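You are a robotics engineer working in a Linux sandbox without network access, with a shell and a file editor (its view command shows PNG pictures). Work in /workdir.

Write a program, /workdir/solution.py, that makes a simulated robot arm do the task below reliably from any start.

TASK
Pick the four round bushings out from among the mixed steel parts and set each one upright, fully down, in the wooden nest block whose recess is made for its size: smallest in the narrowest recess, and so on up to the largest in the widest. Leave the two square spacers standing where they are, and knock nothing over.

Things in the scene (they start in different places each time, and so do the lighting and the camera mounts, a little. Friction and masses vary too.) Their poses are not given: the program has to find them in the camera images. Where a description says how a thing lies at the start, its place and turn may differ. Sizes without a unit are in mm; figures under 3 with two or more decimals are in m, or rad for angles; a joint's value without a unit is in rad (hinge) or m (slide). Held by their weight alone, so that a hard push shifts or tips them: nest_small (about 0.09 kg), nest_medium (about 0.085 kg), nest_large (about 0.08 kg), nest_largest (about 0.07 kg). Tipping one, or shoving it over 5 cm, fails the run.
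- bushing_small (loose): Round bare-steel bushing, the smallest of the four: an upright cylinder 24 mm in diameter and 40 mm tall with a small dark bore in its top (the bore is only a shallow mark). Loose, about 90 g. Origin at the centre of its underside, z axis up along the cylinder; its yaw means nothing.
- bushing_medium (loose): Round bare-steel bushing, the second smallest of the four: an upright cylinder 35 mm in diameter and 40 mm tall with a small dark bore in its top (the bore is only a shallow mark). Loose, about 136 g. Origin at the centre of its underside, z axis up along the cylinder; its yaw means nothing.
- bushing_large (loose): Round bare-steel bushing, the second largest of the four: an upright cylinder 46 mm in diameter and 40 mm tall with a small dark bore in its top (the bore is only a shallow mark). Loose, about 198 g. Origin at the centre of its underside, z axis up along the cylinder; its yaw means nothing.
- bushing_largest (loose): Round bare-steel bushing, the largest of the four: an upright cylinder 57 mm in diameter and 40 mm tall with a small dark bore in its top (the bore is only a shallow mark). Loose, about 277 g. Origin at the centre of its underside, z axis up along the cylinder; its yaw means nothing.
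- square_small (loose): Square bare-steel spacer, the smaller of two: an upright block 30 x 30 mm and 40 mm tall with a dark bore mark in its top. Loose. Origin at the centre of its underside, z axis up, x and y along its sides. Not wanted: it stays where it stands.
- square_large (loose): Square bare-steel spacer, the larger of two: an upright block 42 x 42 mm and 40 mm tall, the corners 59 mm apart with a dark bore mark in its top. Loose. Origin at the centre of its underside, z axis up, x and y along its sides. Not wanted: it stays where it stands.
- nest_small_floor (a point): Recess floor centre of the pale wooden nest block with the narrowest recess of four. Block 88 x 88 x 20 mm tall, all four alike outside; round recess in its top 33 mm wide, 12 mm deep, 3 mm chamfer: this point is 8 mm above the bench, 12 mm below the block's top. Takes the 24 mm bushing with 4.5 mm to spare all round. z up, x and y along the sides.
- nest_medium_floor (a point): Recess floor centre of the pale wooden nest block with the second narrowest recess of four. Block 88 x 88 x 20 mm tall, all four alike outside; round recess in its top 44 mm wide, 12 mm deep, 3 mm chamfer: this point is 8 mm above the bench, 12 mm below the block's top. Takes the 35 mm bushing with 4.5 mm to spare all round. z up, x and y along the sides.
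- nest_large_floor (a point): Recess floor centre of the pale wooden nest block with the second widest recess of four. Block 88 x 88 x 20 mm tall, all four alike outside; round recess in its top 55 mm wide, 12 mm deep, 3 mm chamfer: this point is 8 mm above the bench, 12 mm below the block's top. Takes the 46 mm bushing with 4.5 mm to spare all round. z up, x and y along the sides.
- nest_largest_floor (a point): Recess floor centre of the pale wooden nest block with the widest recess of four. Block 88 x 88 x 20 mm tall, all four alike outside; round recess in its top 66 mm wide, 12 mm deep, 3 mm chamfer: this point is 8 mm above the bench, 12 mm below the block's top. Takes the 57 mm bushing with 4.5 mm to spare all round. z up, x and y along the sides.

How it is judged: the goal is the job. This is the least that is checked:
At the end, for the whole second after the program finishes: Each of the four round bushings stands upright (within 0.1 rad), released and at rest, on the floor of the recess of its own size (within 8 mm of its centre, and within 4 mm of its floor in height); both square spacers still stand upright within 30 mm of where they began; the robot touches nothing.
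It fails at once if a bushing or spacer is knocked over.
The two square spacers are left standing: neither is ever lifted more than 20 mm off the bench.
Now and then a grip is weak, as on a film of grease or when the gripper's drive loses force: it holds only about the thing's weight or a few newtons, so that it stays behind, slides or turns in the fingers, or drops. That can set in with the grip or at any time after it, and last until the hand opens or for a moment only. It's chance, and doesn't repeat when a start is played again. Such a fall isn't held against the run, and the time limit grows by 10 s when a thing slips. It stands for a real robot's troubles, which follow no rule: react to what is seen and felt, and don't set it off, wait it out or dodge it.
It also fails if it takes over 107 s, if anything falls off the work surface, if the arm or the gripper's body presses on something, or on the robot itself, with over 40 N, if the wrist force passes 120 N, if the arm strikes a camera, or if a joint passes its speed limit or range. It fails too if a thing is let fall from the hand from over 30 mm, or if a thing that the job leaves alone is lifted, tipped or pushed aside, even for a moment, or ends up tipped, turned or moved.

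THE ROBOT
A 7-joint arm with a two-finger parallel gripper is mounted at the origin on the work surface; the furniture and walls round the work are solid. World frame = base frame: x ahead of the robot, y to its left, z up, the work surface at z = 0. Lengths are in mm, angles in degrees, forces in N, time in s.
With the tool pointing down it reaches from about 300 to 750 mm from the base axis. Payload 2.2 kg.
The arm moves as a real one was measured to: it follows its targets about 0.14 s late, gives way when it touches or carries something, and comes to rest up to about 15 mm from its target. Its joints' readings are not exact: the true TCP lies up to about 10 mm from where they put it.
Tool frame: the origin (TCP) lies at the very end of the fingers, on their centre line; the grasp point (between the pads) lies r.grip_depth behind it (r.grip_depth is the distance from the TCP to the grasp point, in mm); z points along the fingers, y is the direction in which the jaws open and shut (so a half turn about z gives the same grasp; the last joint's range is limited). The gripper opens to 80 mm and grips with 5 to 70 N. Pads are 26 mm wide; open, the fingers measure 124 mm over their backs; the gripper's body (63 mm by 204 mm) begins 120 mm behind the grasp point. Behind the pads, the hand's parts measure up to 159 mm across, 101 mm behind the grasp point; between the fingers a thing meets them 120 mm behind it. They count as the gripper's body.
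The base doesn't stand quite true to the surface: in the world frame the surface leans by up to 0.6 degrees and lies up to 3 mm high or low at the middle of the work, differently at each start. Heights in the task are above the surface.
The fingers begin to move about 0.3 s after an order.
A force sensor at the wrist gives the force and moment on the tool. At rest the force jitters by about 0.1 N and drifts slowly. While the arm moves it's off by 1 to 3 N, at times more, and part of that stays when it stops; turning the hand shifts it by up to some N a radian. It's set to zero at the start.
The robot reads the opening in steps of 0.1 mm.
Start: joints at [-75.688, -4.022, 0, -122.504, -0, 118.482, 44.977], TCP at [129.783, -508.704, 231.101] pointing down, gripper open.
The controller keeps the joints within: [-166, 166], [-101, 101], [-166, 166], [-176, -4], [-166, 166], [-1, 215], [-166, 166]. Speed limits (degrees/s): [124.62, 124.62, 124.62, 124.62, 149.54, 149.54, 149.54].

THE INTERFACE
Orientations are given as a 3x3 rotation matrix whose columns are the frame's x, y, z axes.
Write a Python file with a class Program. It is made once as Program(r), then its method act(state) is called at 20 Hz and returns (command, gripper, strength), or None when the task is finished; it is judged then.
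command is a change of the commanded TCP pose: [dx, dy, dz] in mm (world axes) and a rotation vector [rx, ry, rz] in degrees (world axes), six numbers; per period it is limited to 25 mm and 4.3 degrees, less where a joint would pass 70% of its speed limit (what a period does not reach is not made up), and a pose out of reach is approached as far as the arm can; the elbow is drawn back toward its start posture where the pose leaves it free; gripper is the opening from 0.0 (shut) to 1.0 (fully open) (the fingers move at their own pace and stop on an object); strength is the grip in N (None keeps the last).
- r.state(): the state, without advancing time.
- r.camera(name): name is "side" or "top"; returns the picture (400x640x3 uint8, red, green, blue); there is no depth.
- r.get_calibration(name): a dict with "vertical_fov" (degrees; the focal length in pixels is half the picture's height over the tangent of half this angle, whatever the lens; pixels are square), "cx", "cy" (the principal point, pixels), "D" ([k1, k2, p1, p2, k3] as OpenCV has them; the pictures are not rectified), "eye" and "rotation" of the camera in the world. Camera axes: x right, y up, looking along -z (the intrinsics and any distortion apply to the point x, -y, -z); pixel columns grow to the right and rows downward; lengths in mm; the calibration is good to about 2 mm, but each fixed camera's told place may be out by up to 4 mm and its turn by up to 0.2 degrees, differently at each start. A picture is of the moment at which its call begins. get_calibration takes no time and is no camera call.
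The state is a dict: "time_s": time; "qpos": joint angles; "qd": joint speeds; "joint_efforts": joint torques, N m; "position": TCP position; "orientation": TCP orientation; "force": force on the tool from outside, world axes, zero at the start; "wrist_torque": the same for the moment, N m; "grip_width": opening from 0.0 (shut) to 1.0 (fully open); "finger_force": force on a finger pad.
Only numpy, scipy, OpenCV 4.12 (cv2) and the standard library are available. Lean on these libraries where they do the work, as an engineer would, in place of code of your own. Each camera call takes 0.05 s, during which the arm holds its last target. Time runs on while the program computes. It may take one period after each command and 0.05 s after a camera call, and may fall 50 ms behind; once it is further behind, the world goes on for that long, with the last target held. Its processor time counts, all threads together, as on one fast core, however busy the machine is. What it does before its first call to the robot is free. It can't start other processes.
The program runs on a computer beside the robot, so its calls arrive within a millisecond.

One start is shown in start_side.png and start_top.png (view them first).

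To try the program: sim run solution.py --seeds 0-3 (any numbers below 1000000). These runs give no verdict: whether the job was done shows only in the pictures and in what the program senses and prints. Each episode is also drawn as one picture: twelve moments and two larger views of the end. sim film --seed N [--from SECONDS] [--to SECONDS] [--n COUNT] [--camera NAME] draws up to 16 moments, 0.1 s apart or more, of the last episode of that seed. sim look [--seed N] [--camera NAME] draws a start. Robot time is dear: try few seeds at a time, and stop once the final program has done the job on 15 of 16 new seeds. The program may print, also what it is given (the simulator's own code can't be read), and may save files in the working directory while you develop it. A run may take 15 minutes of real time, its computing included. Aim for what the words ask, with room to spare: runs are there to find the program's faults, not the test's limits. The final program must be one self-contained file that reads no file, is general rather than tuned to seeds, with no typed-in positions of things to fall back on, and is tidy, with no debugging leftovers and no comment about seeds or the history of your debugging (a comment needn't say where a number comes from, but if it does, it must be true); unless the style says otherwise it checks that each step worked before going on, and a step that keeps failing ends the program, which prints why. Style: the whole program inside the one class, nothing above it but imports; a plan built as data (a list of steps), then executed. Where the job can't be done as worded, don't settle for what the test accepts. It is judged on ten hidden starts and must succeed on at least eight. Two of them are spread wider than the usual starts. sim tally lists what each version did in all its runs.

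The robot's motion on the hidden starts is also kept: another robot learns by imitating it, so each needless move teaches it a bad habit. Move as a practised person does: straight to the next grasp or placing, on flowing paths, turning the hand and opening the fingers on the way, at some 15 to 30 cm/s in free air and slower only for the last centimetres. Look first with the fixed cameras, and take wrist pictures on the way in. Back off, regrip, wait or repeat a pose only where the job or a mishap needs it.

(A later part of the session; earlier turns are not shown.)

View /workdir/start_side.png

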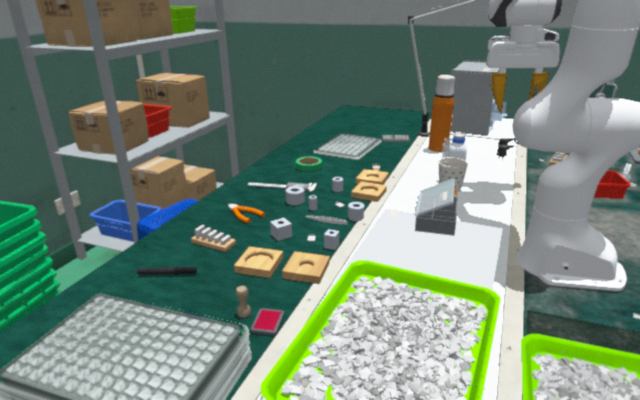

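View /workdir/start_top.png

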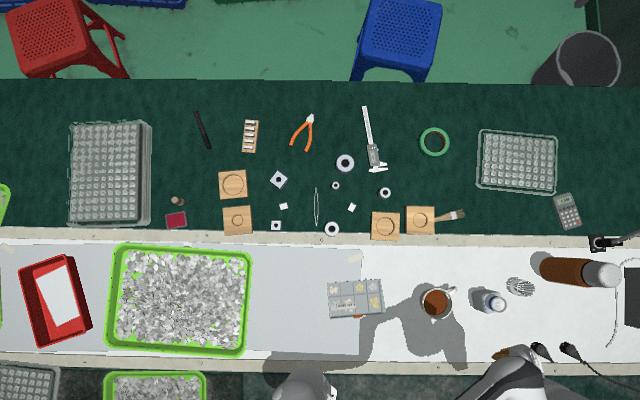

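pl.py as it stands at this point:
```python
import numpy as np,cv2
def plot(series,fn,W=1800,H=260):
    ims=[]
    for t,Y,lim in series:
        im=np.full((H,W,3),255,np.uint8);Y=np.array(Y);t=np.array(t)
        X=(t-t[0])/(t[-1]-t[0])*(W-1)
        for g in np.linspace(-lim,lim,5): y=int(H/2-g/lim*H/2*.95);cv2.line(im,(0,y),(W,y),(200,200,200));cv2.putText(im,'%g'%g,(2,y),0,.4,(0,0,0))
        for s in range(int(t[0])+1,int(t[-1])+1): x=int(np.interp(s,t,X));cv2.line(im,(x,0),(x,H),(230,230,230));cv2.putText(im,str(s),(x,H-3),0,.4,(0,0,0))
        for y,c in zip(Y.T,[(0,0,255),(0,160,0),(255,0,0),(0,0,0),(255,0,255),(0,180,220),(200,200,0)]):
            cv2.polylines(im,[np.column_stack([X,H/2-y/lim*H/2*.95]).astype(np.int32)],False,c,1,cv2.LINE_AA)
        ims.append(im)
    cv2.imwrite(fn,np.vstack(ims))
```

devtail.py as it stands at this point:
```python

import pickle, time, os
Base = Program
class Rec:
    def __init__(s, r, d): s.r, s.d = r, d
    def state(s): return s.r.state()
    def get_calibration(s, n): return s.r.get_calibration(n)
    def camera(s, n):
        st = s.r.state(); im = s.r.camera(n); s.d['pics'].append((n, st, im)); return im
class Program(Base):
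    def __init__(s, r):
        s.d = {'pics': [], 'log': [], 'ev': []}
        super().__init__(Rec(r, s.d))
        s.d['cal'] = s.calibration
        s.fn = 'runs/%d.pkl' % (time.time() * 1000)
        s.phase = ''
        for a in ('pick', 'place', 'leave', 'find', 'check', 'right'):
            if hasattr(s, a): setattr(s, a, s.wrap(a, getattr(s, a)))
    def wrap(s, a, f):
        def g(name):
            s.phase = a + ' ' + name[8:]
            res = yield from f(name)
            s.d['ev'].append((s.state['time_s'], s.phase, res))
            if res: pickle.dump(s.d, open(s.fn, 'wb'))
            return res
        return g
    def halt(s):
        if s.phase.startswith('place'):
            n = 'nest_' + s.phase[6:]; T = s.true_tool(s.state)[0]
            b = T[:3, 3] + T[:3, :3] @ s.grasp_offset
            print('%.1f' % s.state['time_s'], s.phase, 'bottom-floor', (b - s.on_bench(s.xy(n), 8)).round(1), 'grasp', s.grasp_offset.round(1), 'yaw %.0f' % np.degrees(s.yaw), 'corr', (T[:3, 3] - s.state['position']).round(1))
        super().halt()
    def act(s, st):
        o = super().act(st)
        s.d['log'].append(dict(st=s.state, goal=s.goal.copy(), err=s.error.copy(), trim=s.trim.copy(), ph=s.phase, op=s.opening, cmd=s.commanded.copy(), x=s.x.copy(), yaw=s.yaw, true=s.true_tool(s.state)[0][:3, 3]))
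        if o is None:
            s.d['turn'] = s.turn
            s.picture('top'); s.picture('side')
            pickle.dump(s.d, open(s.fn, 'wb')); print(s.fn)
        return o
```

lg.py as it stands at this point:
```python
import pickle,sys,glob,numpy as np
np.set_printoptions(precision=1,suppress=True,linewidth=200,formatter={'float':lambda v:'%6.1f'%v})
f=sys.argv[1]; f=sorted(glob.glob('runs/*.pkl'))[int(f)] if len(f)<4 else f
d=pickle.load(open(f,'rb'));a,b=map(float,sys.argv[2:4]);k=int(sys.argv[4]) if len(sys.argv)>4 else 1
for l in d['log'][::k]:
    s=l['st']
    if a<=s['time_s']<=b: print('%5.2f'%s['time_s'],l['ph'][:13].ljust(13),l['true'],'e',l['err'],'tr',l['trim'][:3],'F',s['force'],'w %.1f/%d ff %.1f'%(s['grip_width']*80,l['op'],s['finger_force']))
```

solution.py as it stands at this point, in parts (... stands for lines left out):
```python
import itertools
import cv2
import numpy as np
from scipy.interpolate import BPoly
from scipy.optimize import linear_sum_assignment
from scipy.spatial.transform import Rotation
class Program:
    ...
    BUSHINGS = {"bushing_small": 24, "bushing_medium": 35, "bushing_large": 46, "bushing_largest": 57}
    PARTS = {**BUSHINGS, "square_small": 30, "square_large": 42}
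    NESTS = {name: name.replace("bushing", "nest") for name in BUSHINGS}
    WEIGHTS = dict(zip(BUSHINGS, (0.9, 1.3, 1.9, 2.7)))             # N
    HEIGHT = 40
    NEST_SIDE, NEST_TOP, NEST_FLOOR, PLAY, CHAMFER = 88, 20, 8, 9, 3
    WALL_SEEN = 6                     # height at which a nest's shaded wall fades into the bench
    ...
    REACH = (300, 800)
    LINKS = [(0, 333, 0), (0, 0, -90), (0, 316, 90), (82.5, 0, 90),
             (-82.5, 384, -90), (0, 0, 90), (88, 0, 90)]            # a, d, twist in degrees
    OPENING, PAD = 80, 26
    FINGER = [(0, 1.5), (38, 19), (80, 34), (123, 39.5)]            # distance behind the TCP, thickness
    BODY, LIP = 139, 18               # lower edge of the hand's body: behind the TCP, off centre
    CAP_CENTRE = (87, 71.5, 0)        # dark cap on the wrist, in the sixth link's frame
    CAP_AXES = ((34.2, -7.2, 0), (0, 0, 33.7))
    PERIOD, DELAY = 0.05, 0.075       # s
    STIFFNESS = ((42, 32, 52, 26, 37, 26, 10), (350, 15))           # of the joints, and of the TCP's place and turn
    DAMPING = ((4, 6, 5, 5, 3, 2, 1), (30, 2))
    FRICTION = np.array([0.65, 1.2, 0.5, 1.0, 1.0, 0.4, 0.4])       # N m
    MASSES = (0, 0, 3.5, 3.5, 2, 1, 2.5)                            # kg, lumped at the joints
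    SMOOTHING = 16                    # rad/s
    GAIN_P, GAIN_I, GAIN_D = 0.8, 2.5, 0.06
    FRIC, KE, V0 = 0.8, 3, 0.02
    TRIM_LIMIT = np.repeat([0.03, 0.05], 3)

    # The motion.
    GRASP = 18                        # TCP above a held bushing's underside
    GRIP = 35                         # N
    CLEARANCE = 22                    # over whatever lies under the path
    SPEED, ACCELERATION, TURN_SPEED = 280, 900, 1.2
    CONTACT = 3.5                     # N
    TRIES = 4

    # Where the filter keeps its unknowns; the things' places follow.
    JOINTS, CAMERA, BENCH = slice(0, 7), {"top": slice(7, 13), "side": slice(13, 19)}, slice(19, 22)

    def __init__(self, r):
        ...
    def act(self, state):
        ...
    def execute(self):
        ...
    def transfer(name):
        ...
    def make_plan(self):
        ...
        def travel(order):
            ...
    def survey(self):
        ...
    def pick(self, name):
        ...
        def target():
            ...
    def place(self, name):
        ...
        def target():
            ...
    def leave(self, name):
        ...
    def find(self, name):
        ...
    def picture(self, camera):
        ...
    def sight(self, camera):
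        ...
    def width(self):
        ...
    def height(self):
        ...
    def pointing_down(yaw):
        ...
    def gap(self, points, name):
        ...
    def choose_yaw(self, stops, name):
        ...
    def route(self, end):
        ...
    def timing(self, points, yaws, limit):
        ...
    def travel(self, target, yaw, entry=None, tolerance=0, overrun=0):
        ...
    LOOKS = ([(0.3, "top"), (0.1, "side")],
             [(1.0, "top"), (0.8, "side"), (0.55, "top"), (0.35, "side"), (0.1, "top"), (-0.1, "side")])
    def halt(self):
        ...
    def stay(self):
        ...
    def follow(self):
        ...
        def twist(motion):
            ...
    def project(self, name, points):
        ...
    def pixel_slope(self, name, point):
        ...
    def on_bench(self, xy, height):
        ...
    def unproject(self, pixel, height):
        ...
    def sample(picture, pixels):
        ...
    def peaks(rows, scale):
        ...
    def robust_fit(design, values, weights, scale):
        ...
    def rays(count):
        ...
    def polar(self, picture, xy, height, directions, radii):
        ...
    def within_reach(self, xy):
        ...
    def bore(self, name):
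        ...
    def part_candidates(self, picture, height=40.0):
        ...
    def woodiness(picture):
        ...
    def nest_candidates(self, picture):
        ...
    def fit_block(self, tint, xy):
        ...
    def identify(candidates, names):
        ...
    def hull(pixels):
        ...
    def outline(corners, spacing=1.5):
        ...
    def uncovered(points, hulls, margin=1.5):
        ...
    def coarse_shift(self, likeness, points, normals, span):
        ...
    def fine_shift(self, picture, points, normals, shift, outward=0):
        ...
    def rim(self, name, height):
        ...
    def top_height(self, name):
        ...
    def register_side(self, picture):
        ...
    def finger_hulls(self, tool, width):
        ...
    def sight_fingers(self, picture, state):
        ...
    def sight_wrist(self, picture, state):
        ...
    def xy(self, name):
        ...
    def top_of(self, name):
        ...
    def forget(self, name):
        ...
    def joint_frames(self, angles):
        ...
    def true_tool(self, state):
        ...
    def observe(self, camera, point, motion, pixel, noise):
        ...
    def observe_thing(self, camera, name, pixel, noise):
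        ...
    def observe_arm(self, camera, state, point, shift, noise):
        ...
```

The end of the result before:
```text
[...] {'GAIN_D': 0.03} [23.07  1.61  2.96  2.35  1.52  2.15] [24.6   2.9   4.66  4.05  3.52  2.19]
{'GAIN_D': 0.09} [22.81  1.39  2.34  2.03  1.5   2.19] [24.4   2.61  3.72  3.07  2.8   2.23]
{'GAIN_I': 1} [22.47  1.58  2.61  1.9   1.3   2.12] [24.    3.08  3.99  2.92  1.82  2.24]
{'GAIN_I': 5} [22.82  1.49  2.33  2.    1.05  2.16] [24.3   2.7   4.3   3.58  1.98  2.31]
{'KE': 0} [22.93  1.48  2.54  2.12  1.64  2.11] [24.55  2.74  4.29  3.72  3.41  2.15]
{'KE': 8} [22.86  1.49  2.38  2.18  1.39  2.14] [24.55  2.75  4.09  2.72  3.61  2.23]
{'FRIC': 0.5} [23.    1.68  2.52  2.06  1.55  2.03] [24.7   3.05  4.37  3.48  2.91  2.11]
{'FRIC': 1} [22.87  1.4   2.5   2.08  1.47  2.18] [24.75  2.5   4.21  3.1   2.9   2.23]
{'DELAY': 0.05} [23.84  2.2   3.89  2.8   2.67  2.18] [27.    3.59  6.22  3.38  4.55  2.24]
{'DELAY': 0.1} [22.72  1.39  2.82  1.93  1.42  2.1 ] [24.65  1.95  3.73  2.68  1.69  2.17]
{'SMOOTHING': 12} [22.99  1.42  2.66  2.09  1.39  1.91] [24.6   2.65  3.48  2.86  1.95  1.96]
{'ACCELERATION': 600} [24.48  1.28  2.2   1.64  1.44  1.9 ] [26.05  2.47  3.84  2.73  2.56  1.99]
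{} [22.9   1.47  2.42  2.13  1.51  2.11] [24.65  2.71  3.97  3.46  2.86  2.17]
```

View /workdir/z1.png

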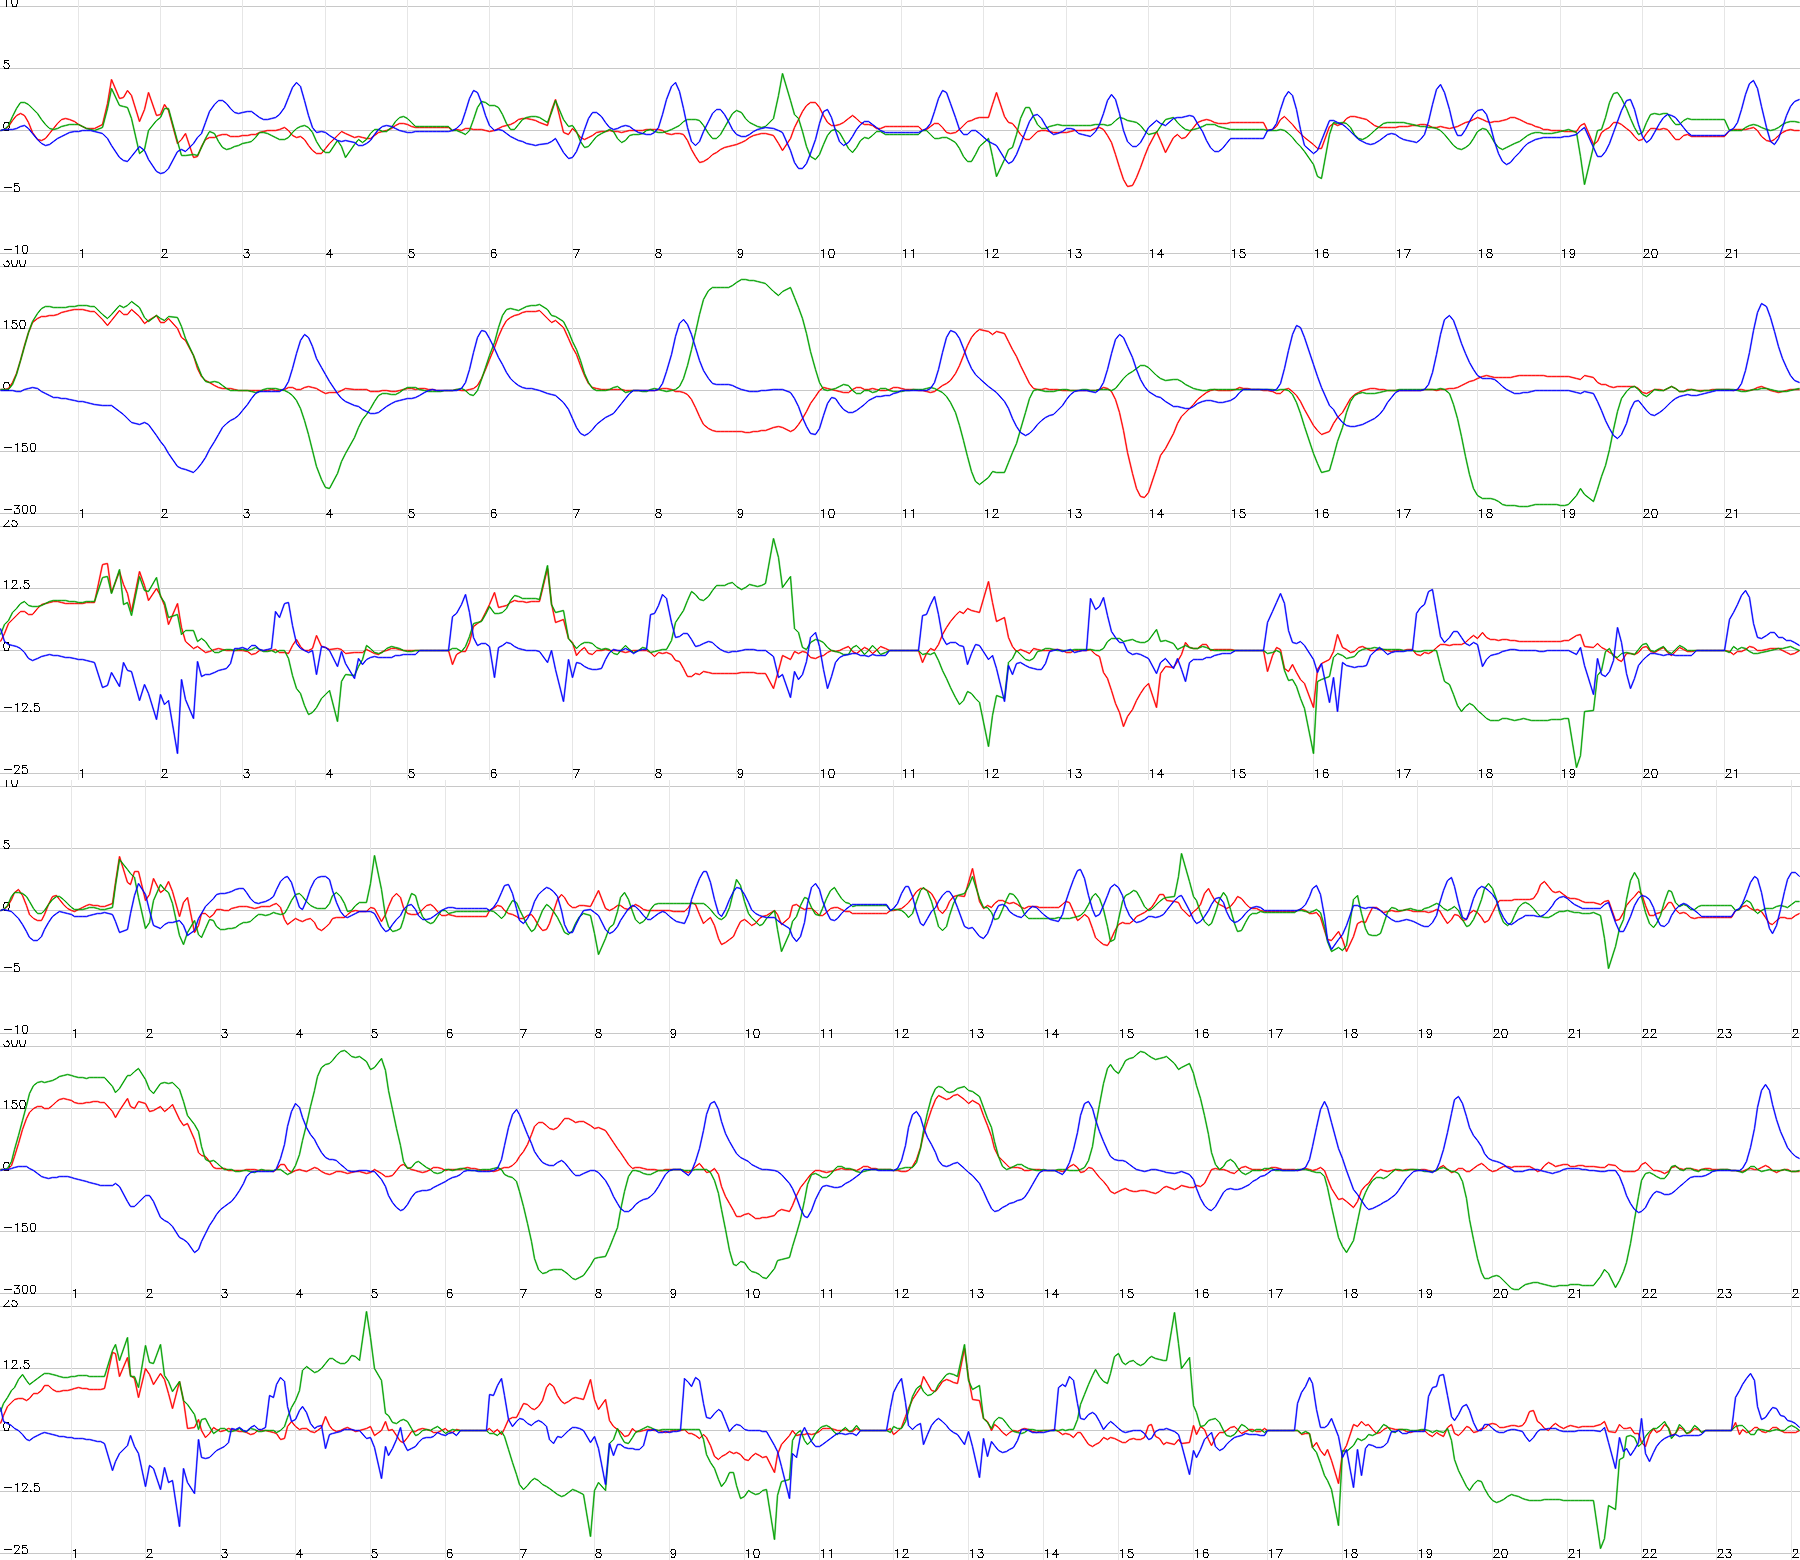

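```bash
cd /workdir; sed -i 's/PERIOD, DELAY = 0.05, 0.075 /PERIOD, DELAY = 0.05, 0.09  /; s/= 0.8, 2.5, 0.06/= 0.6, 3, 0.08/; s/= 280, 900, 1.2/= 260, 700, 1.2/' solution.py
sed -i "s/cmd=s.commanded.copy(),/cmd=s.commanded.copy(), cturn=s.commanded_turn,/; s/if s.phase.startswith('place')/if getattr(s,'phase','').startswith('place')/" devtail.py
cat solution.py devtail.py > dev.py; sim run dev.py --seeds 2-4
```

```text
seed 2: ran (28.51 s, 0.21 s of it while the program computed)
  peaks (forces smoothed over 0.04 s; joint_speed as a share of its limit): {'wrist_N': 5.86, 'joint_speed': 0.36}
  printed:
    7.7 place medium bottom-floor [ 1.4 -0.3 -3.5] grasp [-0.9 -0.  18.2] yaw -71 corr [ 1.  -5.8 -7.7]
    13.7 place largest bottom-floor [2.2 0.5 1.7] grasp [-0.3 -0.  19.2] yaw -71 corr [-4.9 -3.7 -7. ]
    19.7 place large bottom-floor [ 1.4 -1.4 -0.3] grasp [ 0.3 -0.  19.2] yaw -71 corr [-0.6 -7.2 -8.6]
    26.1 place small bottom-floor [ 1.7  1.2 -0.2] grasp [ 0.  -0.  19.1] yaw -71 corr [-7.2 -4.1 -8.2]
    All four bushings are seated
    runs/1799217670017.pkl
seed 3: ran (26.11 s, 0.21 s of it while the program computed)
  peaks (forces smoothed over 0.04 s; joint_speed as a share of its limit): {'wrist_N': 5.04, 'joint_speed': 0.44}
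  printed:
    7.0 place medium bottom-floor [ 0.9 -1.5  1.4] grasp [-1.2 -0.  18.3] yaw -76 corr [-0.9 -6.4 -2. ]
    12.2 place large bottom-floor [ 1.3 -0.8  0.4] grasp [-0.3  0.  19.5] yaw -76 corr [ 0.2 -6.6 -2.2]
    17.9 place small bottom-floor [1.4 1.7 2.3] grasp [ 0.  -0.  19.3] yaw -76 corr [-5.  -5.  -2.3]
    23.6 place largest bottom-floor [ 2.2  0.3 -0.6] grasp [-0.  -0.  19.3] yaw -76 corr [-6.3 -4.1 -2.6]
    All four bushings are seated
    runs/1799217670017.pkl
seed 4: ran (27.15 s, 0.15 s of it while the program computed)
  peaks (forces smoothed over 0.04 s; joint_speed as a share of its limit): {'wrist_N': 4.63, 'joint_speed': 0.27}
  printed:
    7.7 place small bottom-floor [ 1.2 -0.7 -1.6] grasp [-0.8 -0.  18.2] yaw -76 corr [-2.6 -8.  -5.4]
    13.2 place largest bottom-floor [2.3 0.4 0.8] grasp [ 0.2 -0.  19.4] yaw -76 corr [-7.7 -3.5 -4.7]
    18.7 place medium bottom-floor [ 1.5 -1.5 -0.6] grasp [ 0.6 -0.  19.3] yaw -76 corr [-1.8 -8.2 -5.1]
    24.8 place large bottom-floor [2.4 0.7 0.6] grasp [ 0.   0.  19.3] yaw -76 corr [-8.6 -3.6 -5.2]
    All four bushings are seated
    runs/1799217670018.pkl
seed 2 drawn, picture: /workdir/pics/film_6_2.png
seed 3 drawn, picture: /workdir/pics/film_6_3.png
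seed 4 drawn, picture: /workdir/pics/film_6_4.png
3 run
```

```bash
cd /workdir; sed -i "s|s.fn = .*|s.fn = 'runs/r%02d_%d.pkl' % (len(os.listdir('runs')), abs(s.calibration['top']['eye'][0]) * 1000)|" devtail.py; ls runs
cat > show.py <<'E'
import pickle,sys,glob,numpy as np
from pl import plot
S=[]
for f in sys.argv[1:]:
    f=sorted(glob.glob('runs/*.pkl'))[int(f)] if len(f)<4 else f
    L=pickle.load(open(f,'rb'))['log'];t=np.array([l['st']['time_s'] for l in L])
    S+=[(t,[l['err'] for l in L],10),(t,np.gradient([l['st']['position'] for l in L],t,axis=0),300),(t,[np.r_[l['st']['force'],l['st']['finger_force']/5,l['st']['grip_width']*8] for l in L],10)]
plot(S,'z1.png')
E
python3 show.py -2 -1; python3 lg.py -1 5.8 8.2
```

View /workdir/z1.png

View /workdir/pics/film_6_2.png

```text
1799217270397.pkl
1799217670017.pkl
1799217670018.pkl
 5.80 place small   [ 646.6  138.7   79.4] e [   2.1   -0.0    0.2] tr [  -0.0   -0.0    0.0] F [   0.8    0.9    0.2] w 20.6/0 ff 35.0
 5.85 place small   [ 647.1  150.6   79.1] e [   2.0    1.2    0.2] tr [  -0.0   -0.0    0.0] F [  -1.0   -0.2   -1.5] w 20.6/0 ff 35.0
 5.90 place small   [ 647.6  162.0   78.8] e [   1.9    2.6    0.3] tr [  -0.0   -0.0    0.0] F [  -0.6   -1.3   -1.1] w 20.6/0 ff 35.0
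 6.00 place small   [ 649.3  185.8   78.4] e [   0.9    1.9   -0.8] tr [  -0.0   -0.0    0.0] F [   0.0   -0.3   -0.8] w 20.6/0 ff 35.0
 6.05 place small   [ 649.7  197.1   77.1] e [   0.7    0.5   -1.2] tr [   0.0   -0.0    0.0] F [   0.9    1.0   -1.0] w 20.6/0 ff 35.0
 6.10 place small   [ 650.0  207.0   74.9] e [   0.8    0.1   -0.9] tr [   0.0   -0.0    0.0] F [   0.3    1.5   -0.1] w 20.6/0 ff 35.0
 6.15 place small   [ 649.7  215.4   71.7] e [   1.2   -0.5   -0.3] tr [   0.0   -0.0    0.0] F [   0.4    1.2   -1.5] w 20.6/0 ff 35.0
 6.20 place small   [ 649.2  222.0   67.7] e [   1.9   -0.7    0.6] tr [   0.0   -0.0    0.0] F [   0.0    2.0   -0.3] w 20.6/0 ff 35.0
 6.25 place small   [ 649.3  226.8   63.3] e [   2.0   -0.9    1.3] tr [   0.0   -0.0    0.0] F [  -0.4    1.3   -0.9] w 20.6/0 ff 35.0
 6.30 place small   [ 649.8  229.9   58.8] e [   1.6   -0.7    1.6] tr [   0.0   -0.0    0.0] F [  -0.3    0.8   -1.0] w 20.6/0 ff 35.0
 6.35 place small   [ 650.0  231.4   54.6] e [   1.4   -0.3    1.6] tr [   0.0   -0.0    0.0] F [  -0.7    0.3   -1.7] w 20.6/0 ff 35.0
 6.40 place small   [ 650.1  232.1   51.1] e [   1.3    0.2    1.4] tr [   0.0   -0.0    0.0] F [   0.5   -0.0   -1.3] w 20.6/0 ff 35.0
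 6.45 place small   [ 650.4  232.4   48.2] e [   1.1    0.5    0.9] tr [   0.0   -0.0    0.0] F [   0.0   -0.1   -1.7] w 20.6/0 ff 35.0
 6.50 place small   [ 650.6  232.7   45.5] e [   0.8    0.6    0.4] tr [   0.0   -0.0    0.0] F [  -0.0    0.5   -1.3] w 20.6/0 ff 35.0
 6.55 place small   [ 650.8  232.9   43.0] e [   0.7    0.6    0.0] tr [   0.0   -0.0    0.0] F [   0.6    0.2   -0.9] w 20.6/0 ff 35.0
 6.60 place small   [ 650.9  233.0   40.5] e [   0.6    0.6   -0.2] tr [   0.0   -0.0    0.0] F [   0.0    0.3   -1.1] w 20.6/0 ff 35.0
 6.65 place small   [ 651.0  233.0   38.0] e [   0.5    0.6   -0.3] tr [   0.0   -0.0    0.0] F [   0.1   -0.1   -1.0] w 20.6/0 ff 35.0
 6.70 place small   [ 651.2  232.9   35.8] e [   0.3    0.7   -0.3] tr [   0.0    0.0    0.0] F [   0.3   -0.1   -1.3] w 20.6/0 ff 35.0
 6.75 place small   [ 651.3  232.7   33.8] e [   0.1    0.9   -0.2] tr [   0.0    0.0    0.0] F [  -0.2    0.2   -1.1] w 20.6/0 ff 35.0
 6.80 place small   [ 651.5  232.5   31.9] e [   0.0    1.2   -0.2] tr [   0.0    0.0    0.0] F [  -0.1    0.5   -1.5] w 20.6/0 ff 35.0
 6.85 place small   [ 651.6  232.3   30.4] e [  -0.1    1.4   -0.2] tr [   0.0    0.0    0.0] F [   0.1    0.3   -1.2] w 20.6/0 ff 35.0
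 6.90 place small   [ 651.7  232.1   29.0] e [  -0.2    1.6   -0.1] tr [   0.0    0.0    0.0] F [   0.5    0.3   -1.1] w 20.6/0 ff 35.0
 6.95 place small   [ 651.8  231.9   27.9] e [  -0.3    1.8   -0.2] tr [   0.0    0.0    0.0] F [   0.5    0.3   -0.7] w 20.6/0 ff 35.0
 7.00 place small   [ 651.8  232.0   26.8] e [  -0.3    1.7   -0.2] tr [   0.0    0.0    0.0] F [   0.4   -0.1   -1.1] w 20.6/0 ff 35.0
 7.05 place small   [ 651.7  232.0   26.0] e [  -0.3    1.7   -0.2] tr [   0.0    0.0    0.0] F [   0.1    0.1   -0.8] w 20.6/0 ff 35.0
 7.10 place small   [ 651.7  232.1   25.1] e [  -0.3    1.6   -0.2] tr [   0.0    0.0    0.0] F [  -0.2   -0.2   -0.2] w 20.6/0 ff 35.0
 7.15 place small   [ 651.9  232.2   25.1] e [  -0.4    1.5   -1.0] tr [   0.0    0.0    0.0] F [   0.4   -0.2    0.6] w 20.6/0 ff 35.0
 7.20 place small   [ 651.9  232.3   25.0] e [  -0.4    1.4   -1.7] tr [   0.0    0.0    0.0] F [  -0.5   -0.5    2.3] w 20.6/0 ff 35.0
 7.25 place small   [ 651.9  232.3   25.0] e [  -0.4    1.4   -1.7] tr [   0.0    0.0    0.0] F [  -0.7   -0.5    3.4] w 20.6/38 ff 35.0
 7.30 place small   [ 652.1  232.4   25.0] e [  -0.4    1.4   -1.7] tr [   0.0    0.0    0.0] F [  -0.3   -0.6    3.8] w 20.6/38 ff 35.0
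 7.35 place small   [ 652.2  232.5   25.0] e [  -0.4    1.4   -1.7] tr [   0.0    0.0    0.0] F [  -0.5   -0.6    3.7] w 20.6/38 ff 35.0
 7.40 place small   [ 652.2  232.5   25.0] e [  -0.4    1.4   -1.7] tr [   0.0    0.0    0.0] F [  -0.6   -0.5    3.8] w 20.6/38 ff 35.0
 7.45 place small   [ 652.3  232.6   25.0] e [  -0.4    1.4   -1.7] tr [   0.0    0.0    0.0] F [  -0.7   -0.5    3.7] w 20.6/38 ff 35.0
 7.50 place small   [ 652.3  232.6   25.0] e [  -0.4    1.4   -1.7] tr [   0.0    0.0    0.0] F [  -0.7   -0.5    3.8] w 20.6/38 ff 35.0
 7.55 place small   [ 652.4  232.6   25.0] e [  -0.4    1.4   -1.7] tr [   0.0    0.0    0.0] F [  -0.7   -0.5    3.8] w 20.6/38 ff 35.0
 7.60 place small   [ 652.5  232.7   25.0] e [  -0.4    1.4   -1.7] tr [   0.0    0.0    0.0] F [   0.2   -0.1    1.7] w 23.0/38 ff 2.0
 7.65 place small   [ 652.6  232.9   24.7] e [  -0.4    1.4   -1.7] tr [   0.0    0.0    0.0] F [   0.2    0.4    0.3] w 26.9/38 ff 0.0
 7.70 pick largest  [ 652.6  233.1   24.1] e [   0.0    0.0    0.0] tr [   0.0    0.0    0.0] F [   0.4    0.1    0.1] w 31.4/38 ff 0.0
 7.75 pick largest  [ 652.5  233.2   23.4] e [   0.1   -0.1    0.7] tr [   0.0    0.0    0.0] F [   0.3    0.2   -0.7] w 35.6/38 ff 0.0
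 7.80 pick largest  [ 652.6  233.1   23.5] e [  -0.0   -0.1    0.8] tr [   0.0    0.0    0.0] F [   0.1    0.0   -0.7] w 37.2/38 ff 0.0
 7.85 pick largest  [ 653.7  233.2   24.6] e [  -1.1   -0.2    0.5] tr [   0.0    0.0    0.0] F [   0.3    0.1   -0.5] w 37.7/38 ff 0.0
 7.90 pick largest  [ 654.7  233.3   26.6] e [  -2.1   -0.2    0.0] tr [   0.0    0.0    0.0] F [   0.8    0.7   -0.8] w 38.0/38 ff 0.0
 7.95 pick largest  [ 655.2  233.2   29.8] e [  -2.6   -0.2   -0.3] tr [   0.0    0.0    0.0] F [   0.1    1.2   -1.1] w 38.0/38 ff 0.0
 8.00 pick largest  [ 655.4  233.1   34.2] e [  -2.8   -0.2   -0.6] tr [   0.0    0.0    0.0] F [  -0.2    1.5   -1.0] w 38.0/38 ff 0.0
 8.05 pick largest  [ 655.8  232.7   39.9] e [  -3.2   -0.3   -1.0] tr [   0.0    0.0    0.0] F [   0.3    0.3   -0.0] w 38.0/38 ff 0.0
 8.10 pick largest  [ 656.2  231.5   46.0] e [  -3.6   -0.3   -1.4] tr [  -0.0    0.0    0.0] F [  -0.2    0.0   -0.8] w 38.0/38 ff 0.0
 8.15 pick largest  [ 656.7  228.9   51.9] e [  -4.2   -0.2   -1.7] tr [  -0.0    0.0    0.0] F [   0.2   -0.3    0.7] w 38.0/38 ff 0.0
 8.20 pick largest  [ 657.2  224.9   57.1] e [  -4.7   -0.1   -1.6] tr [  -0.0    0.0   -0.0] F [   0.5    0.2    0.0] w 38.0/79 ff 0.0
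```

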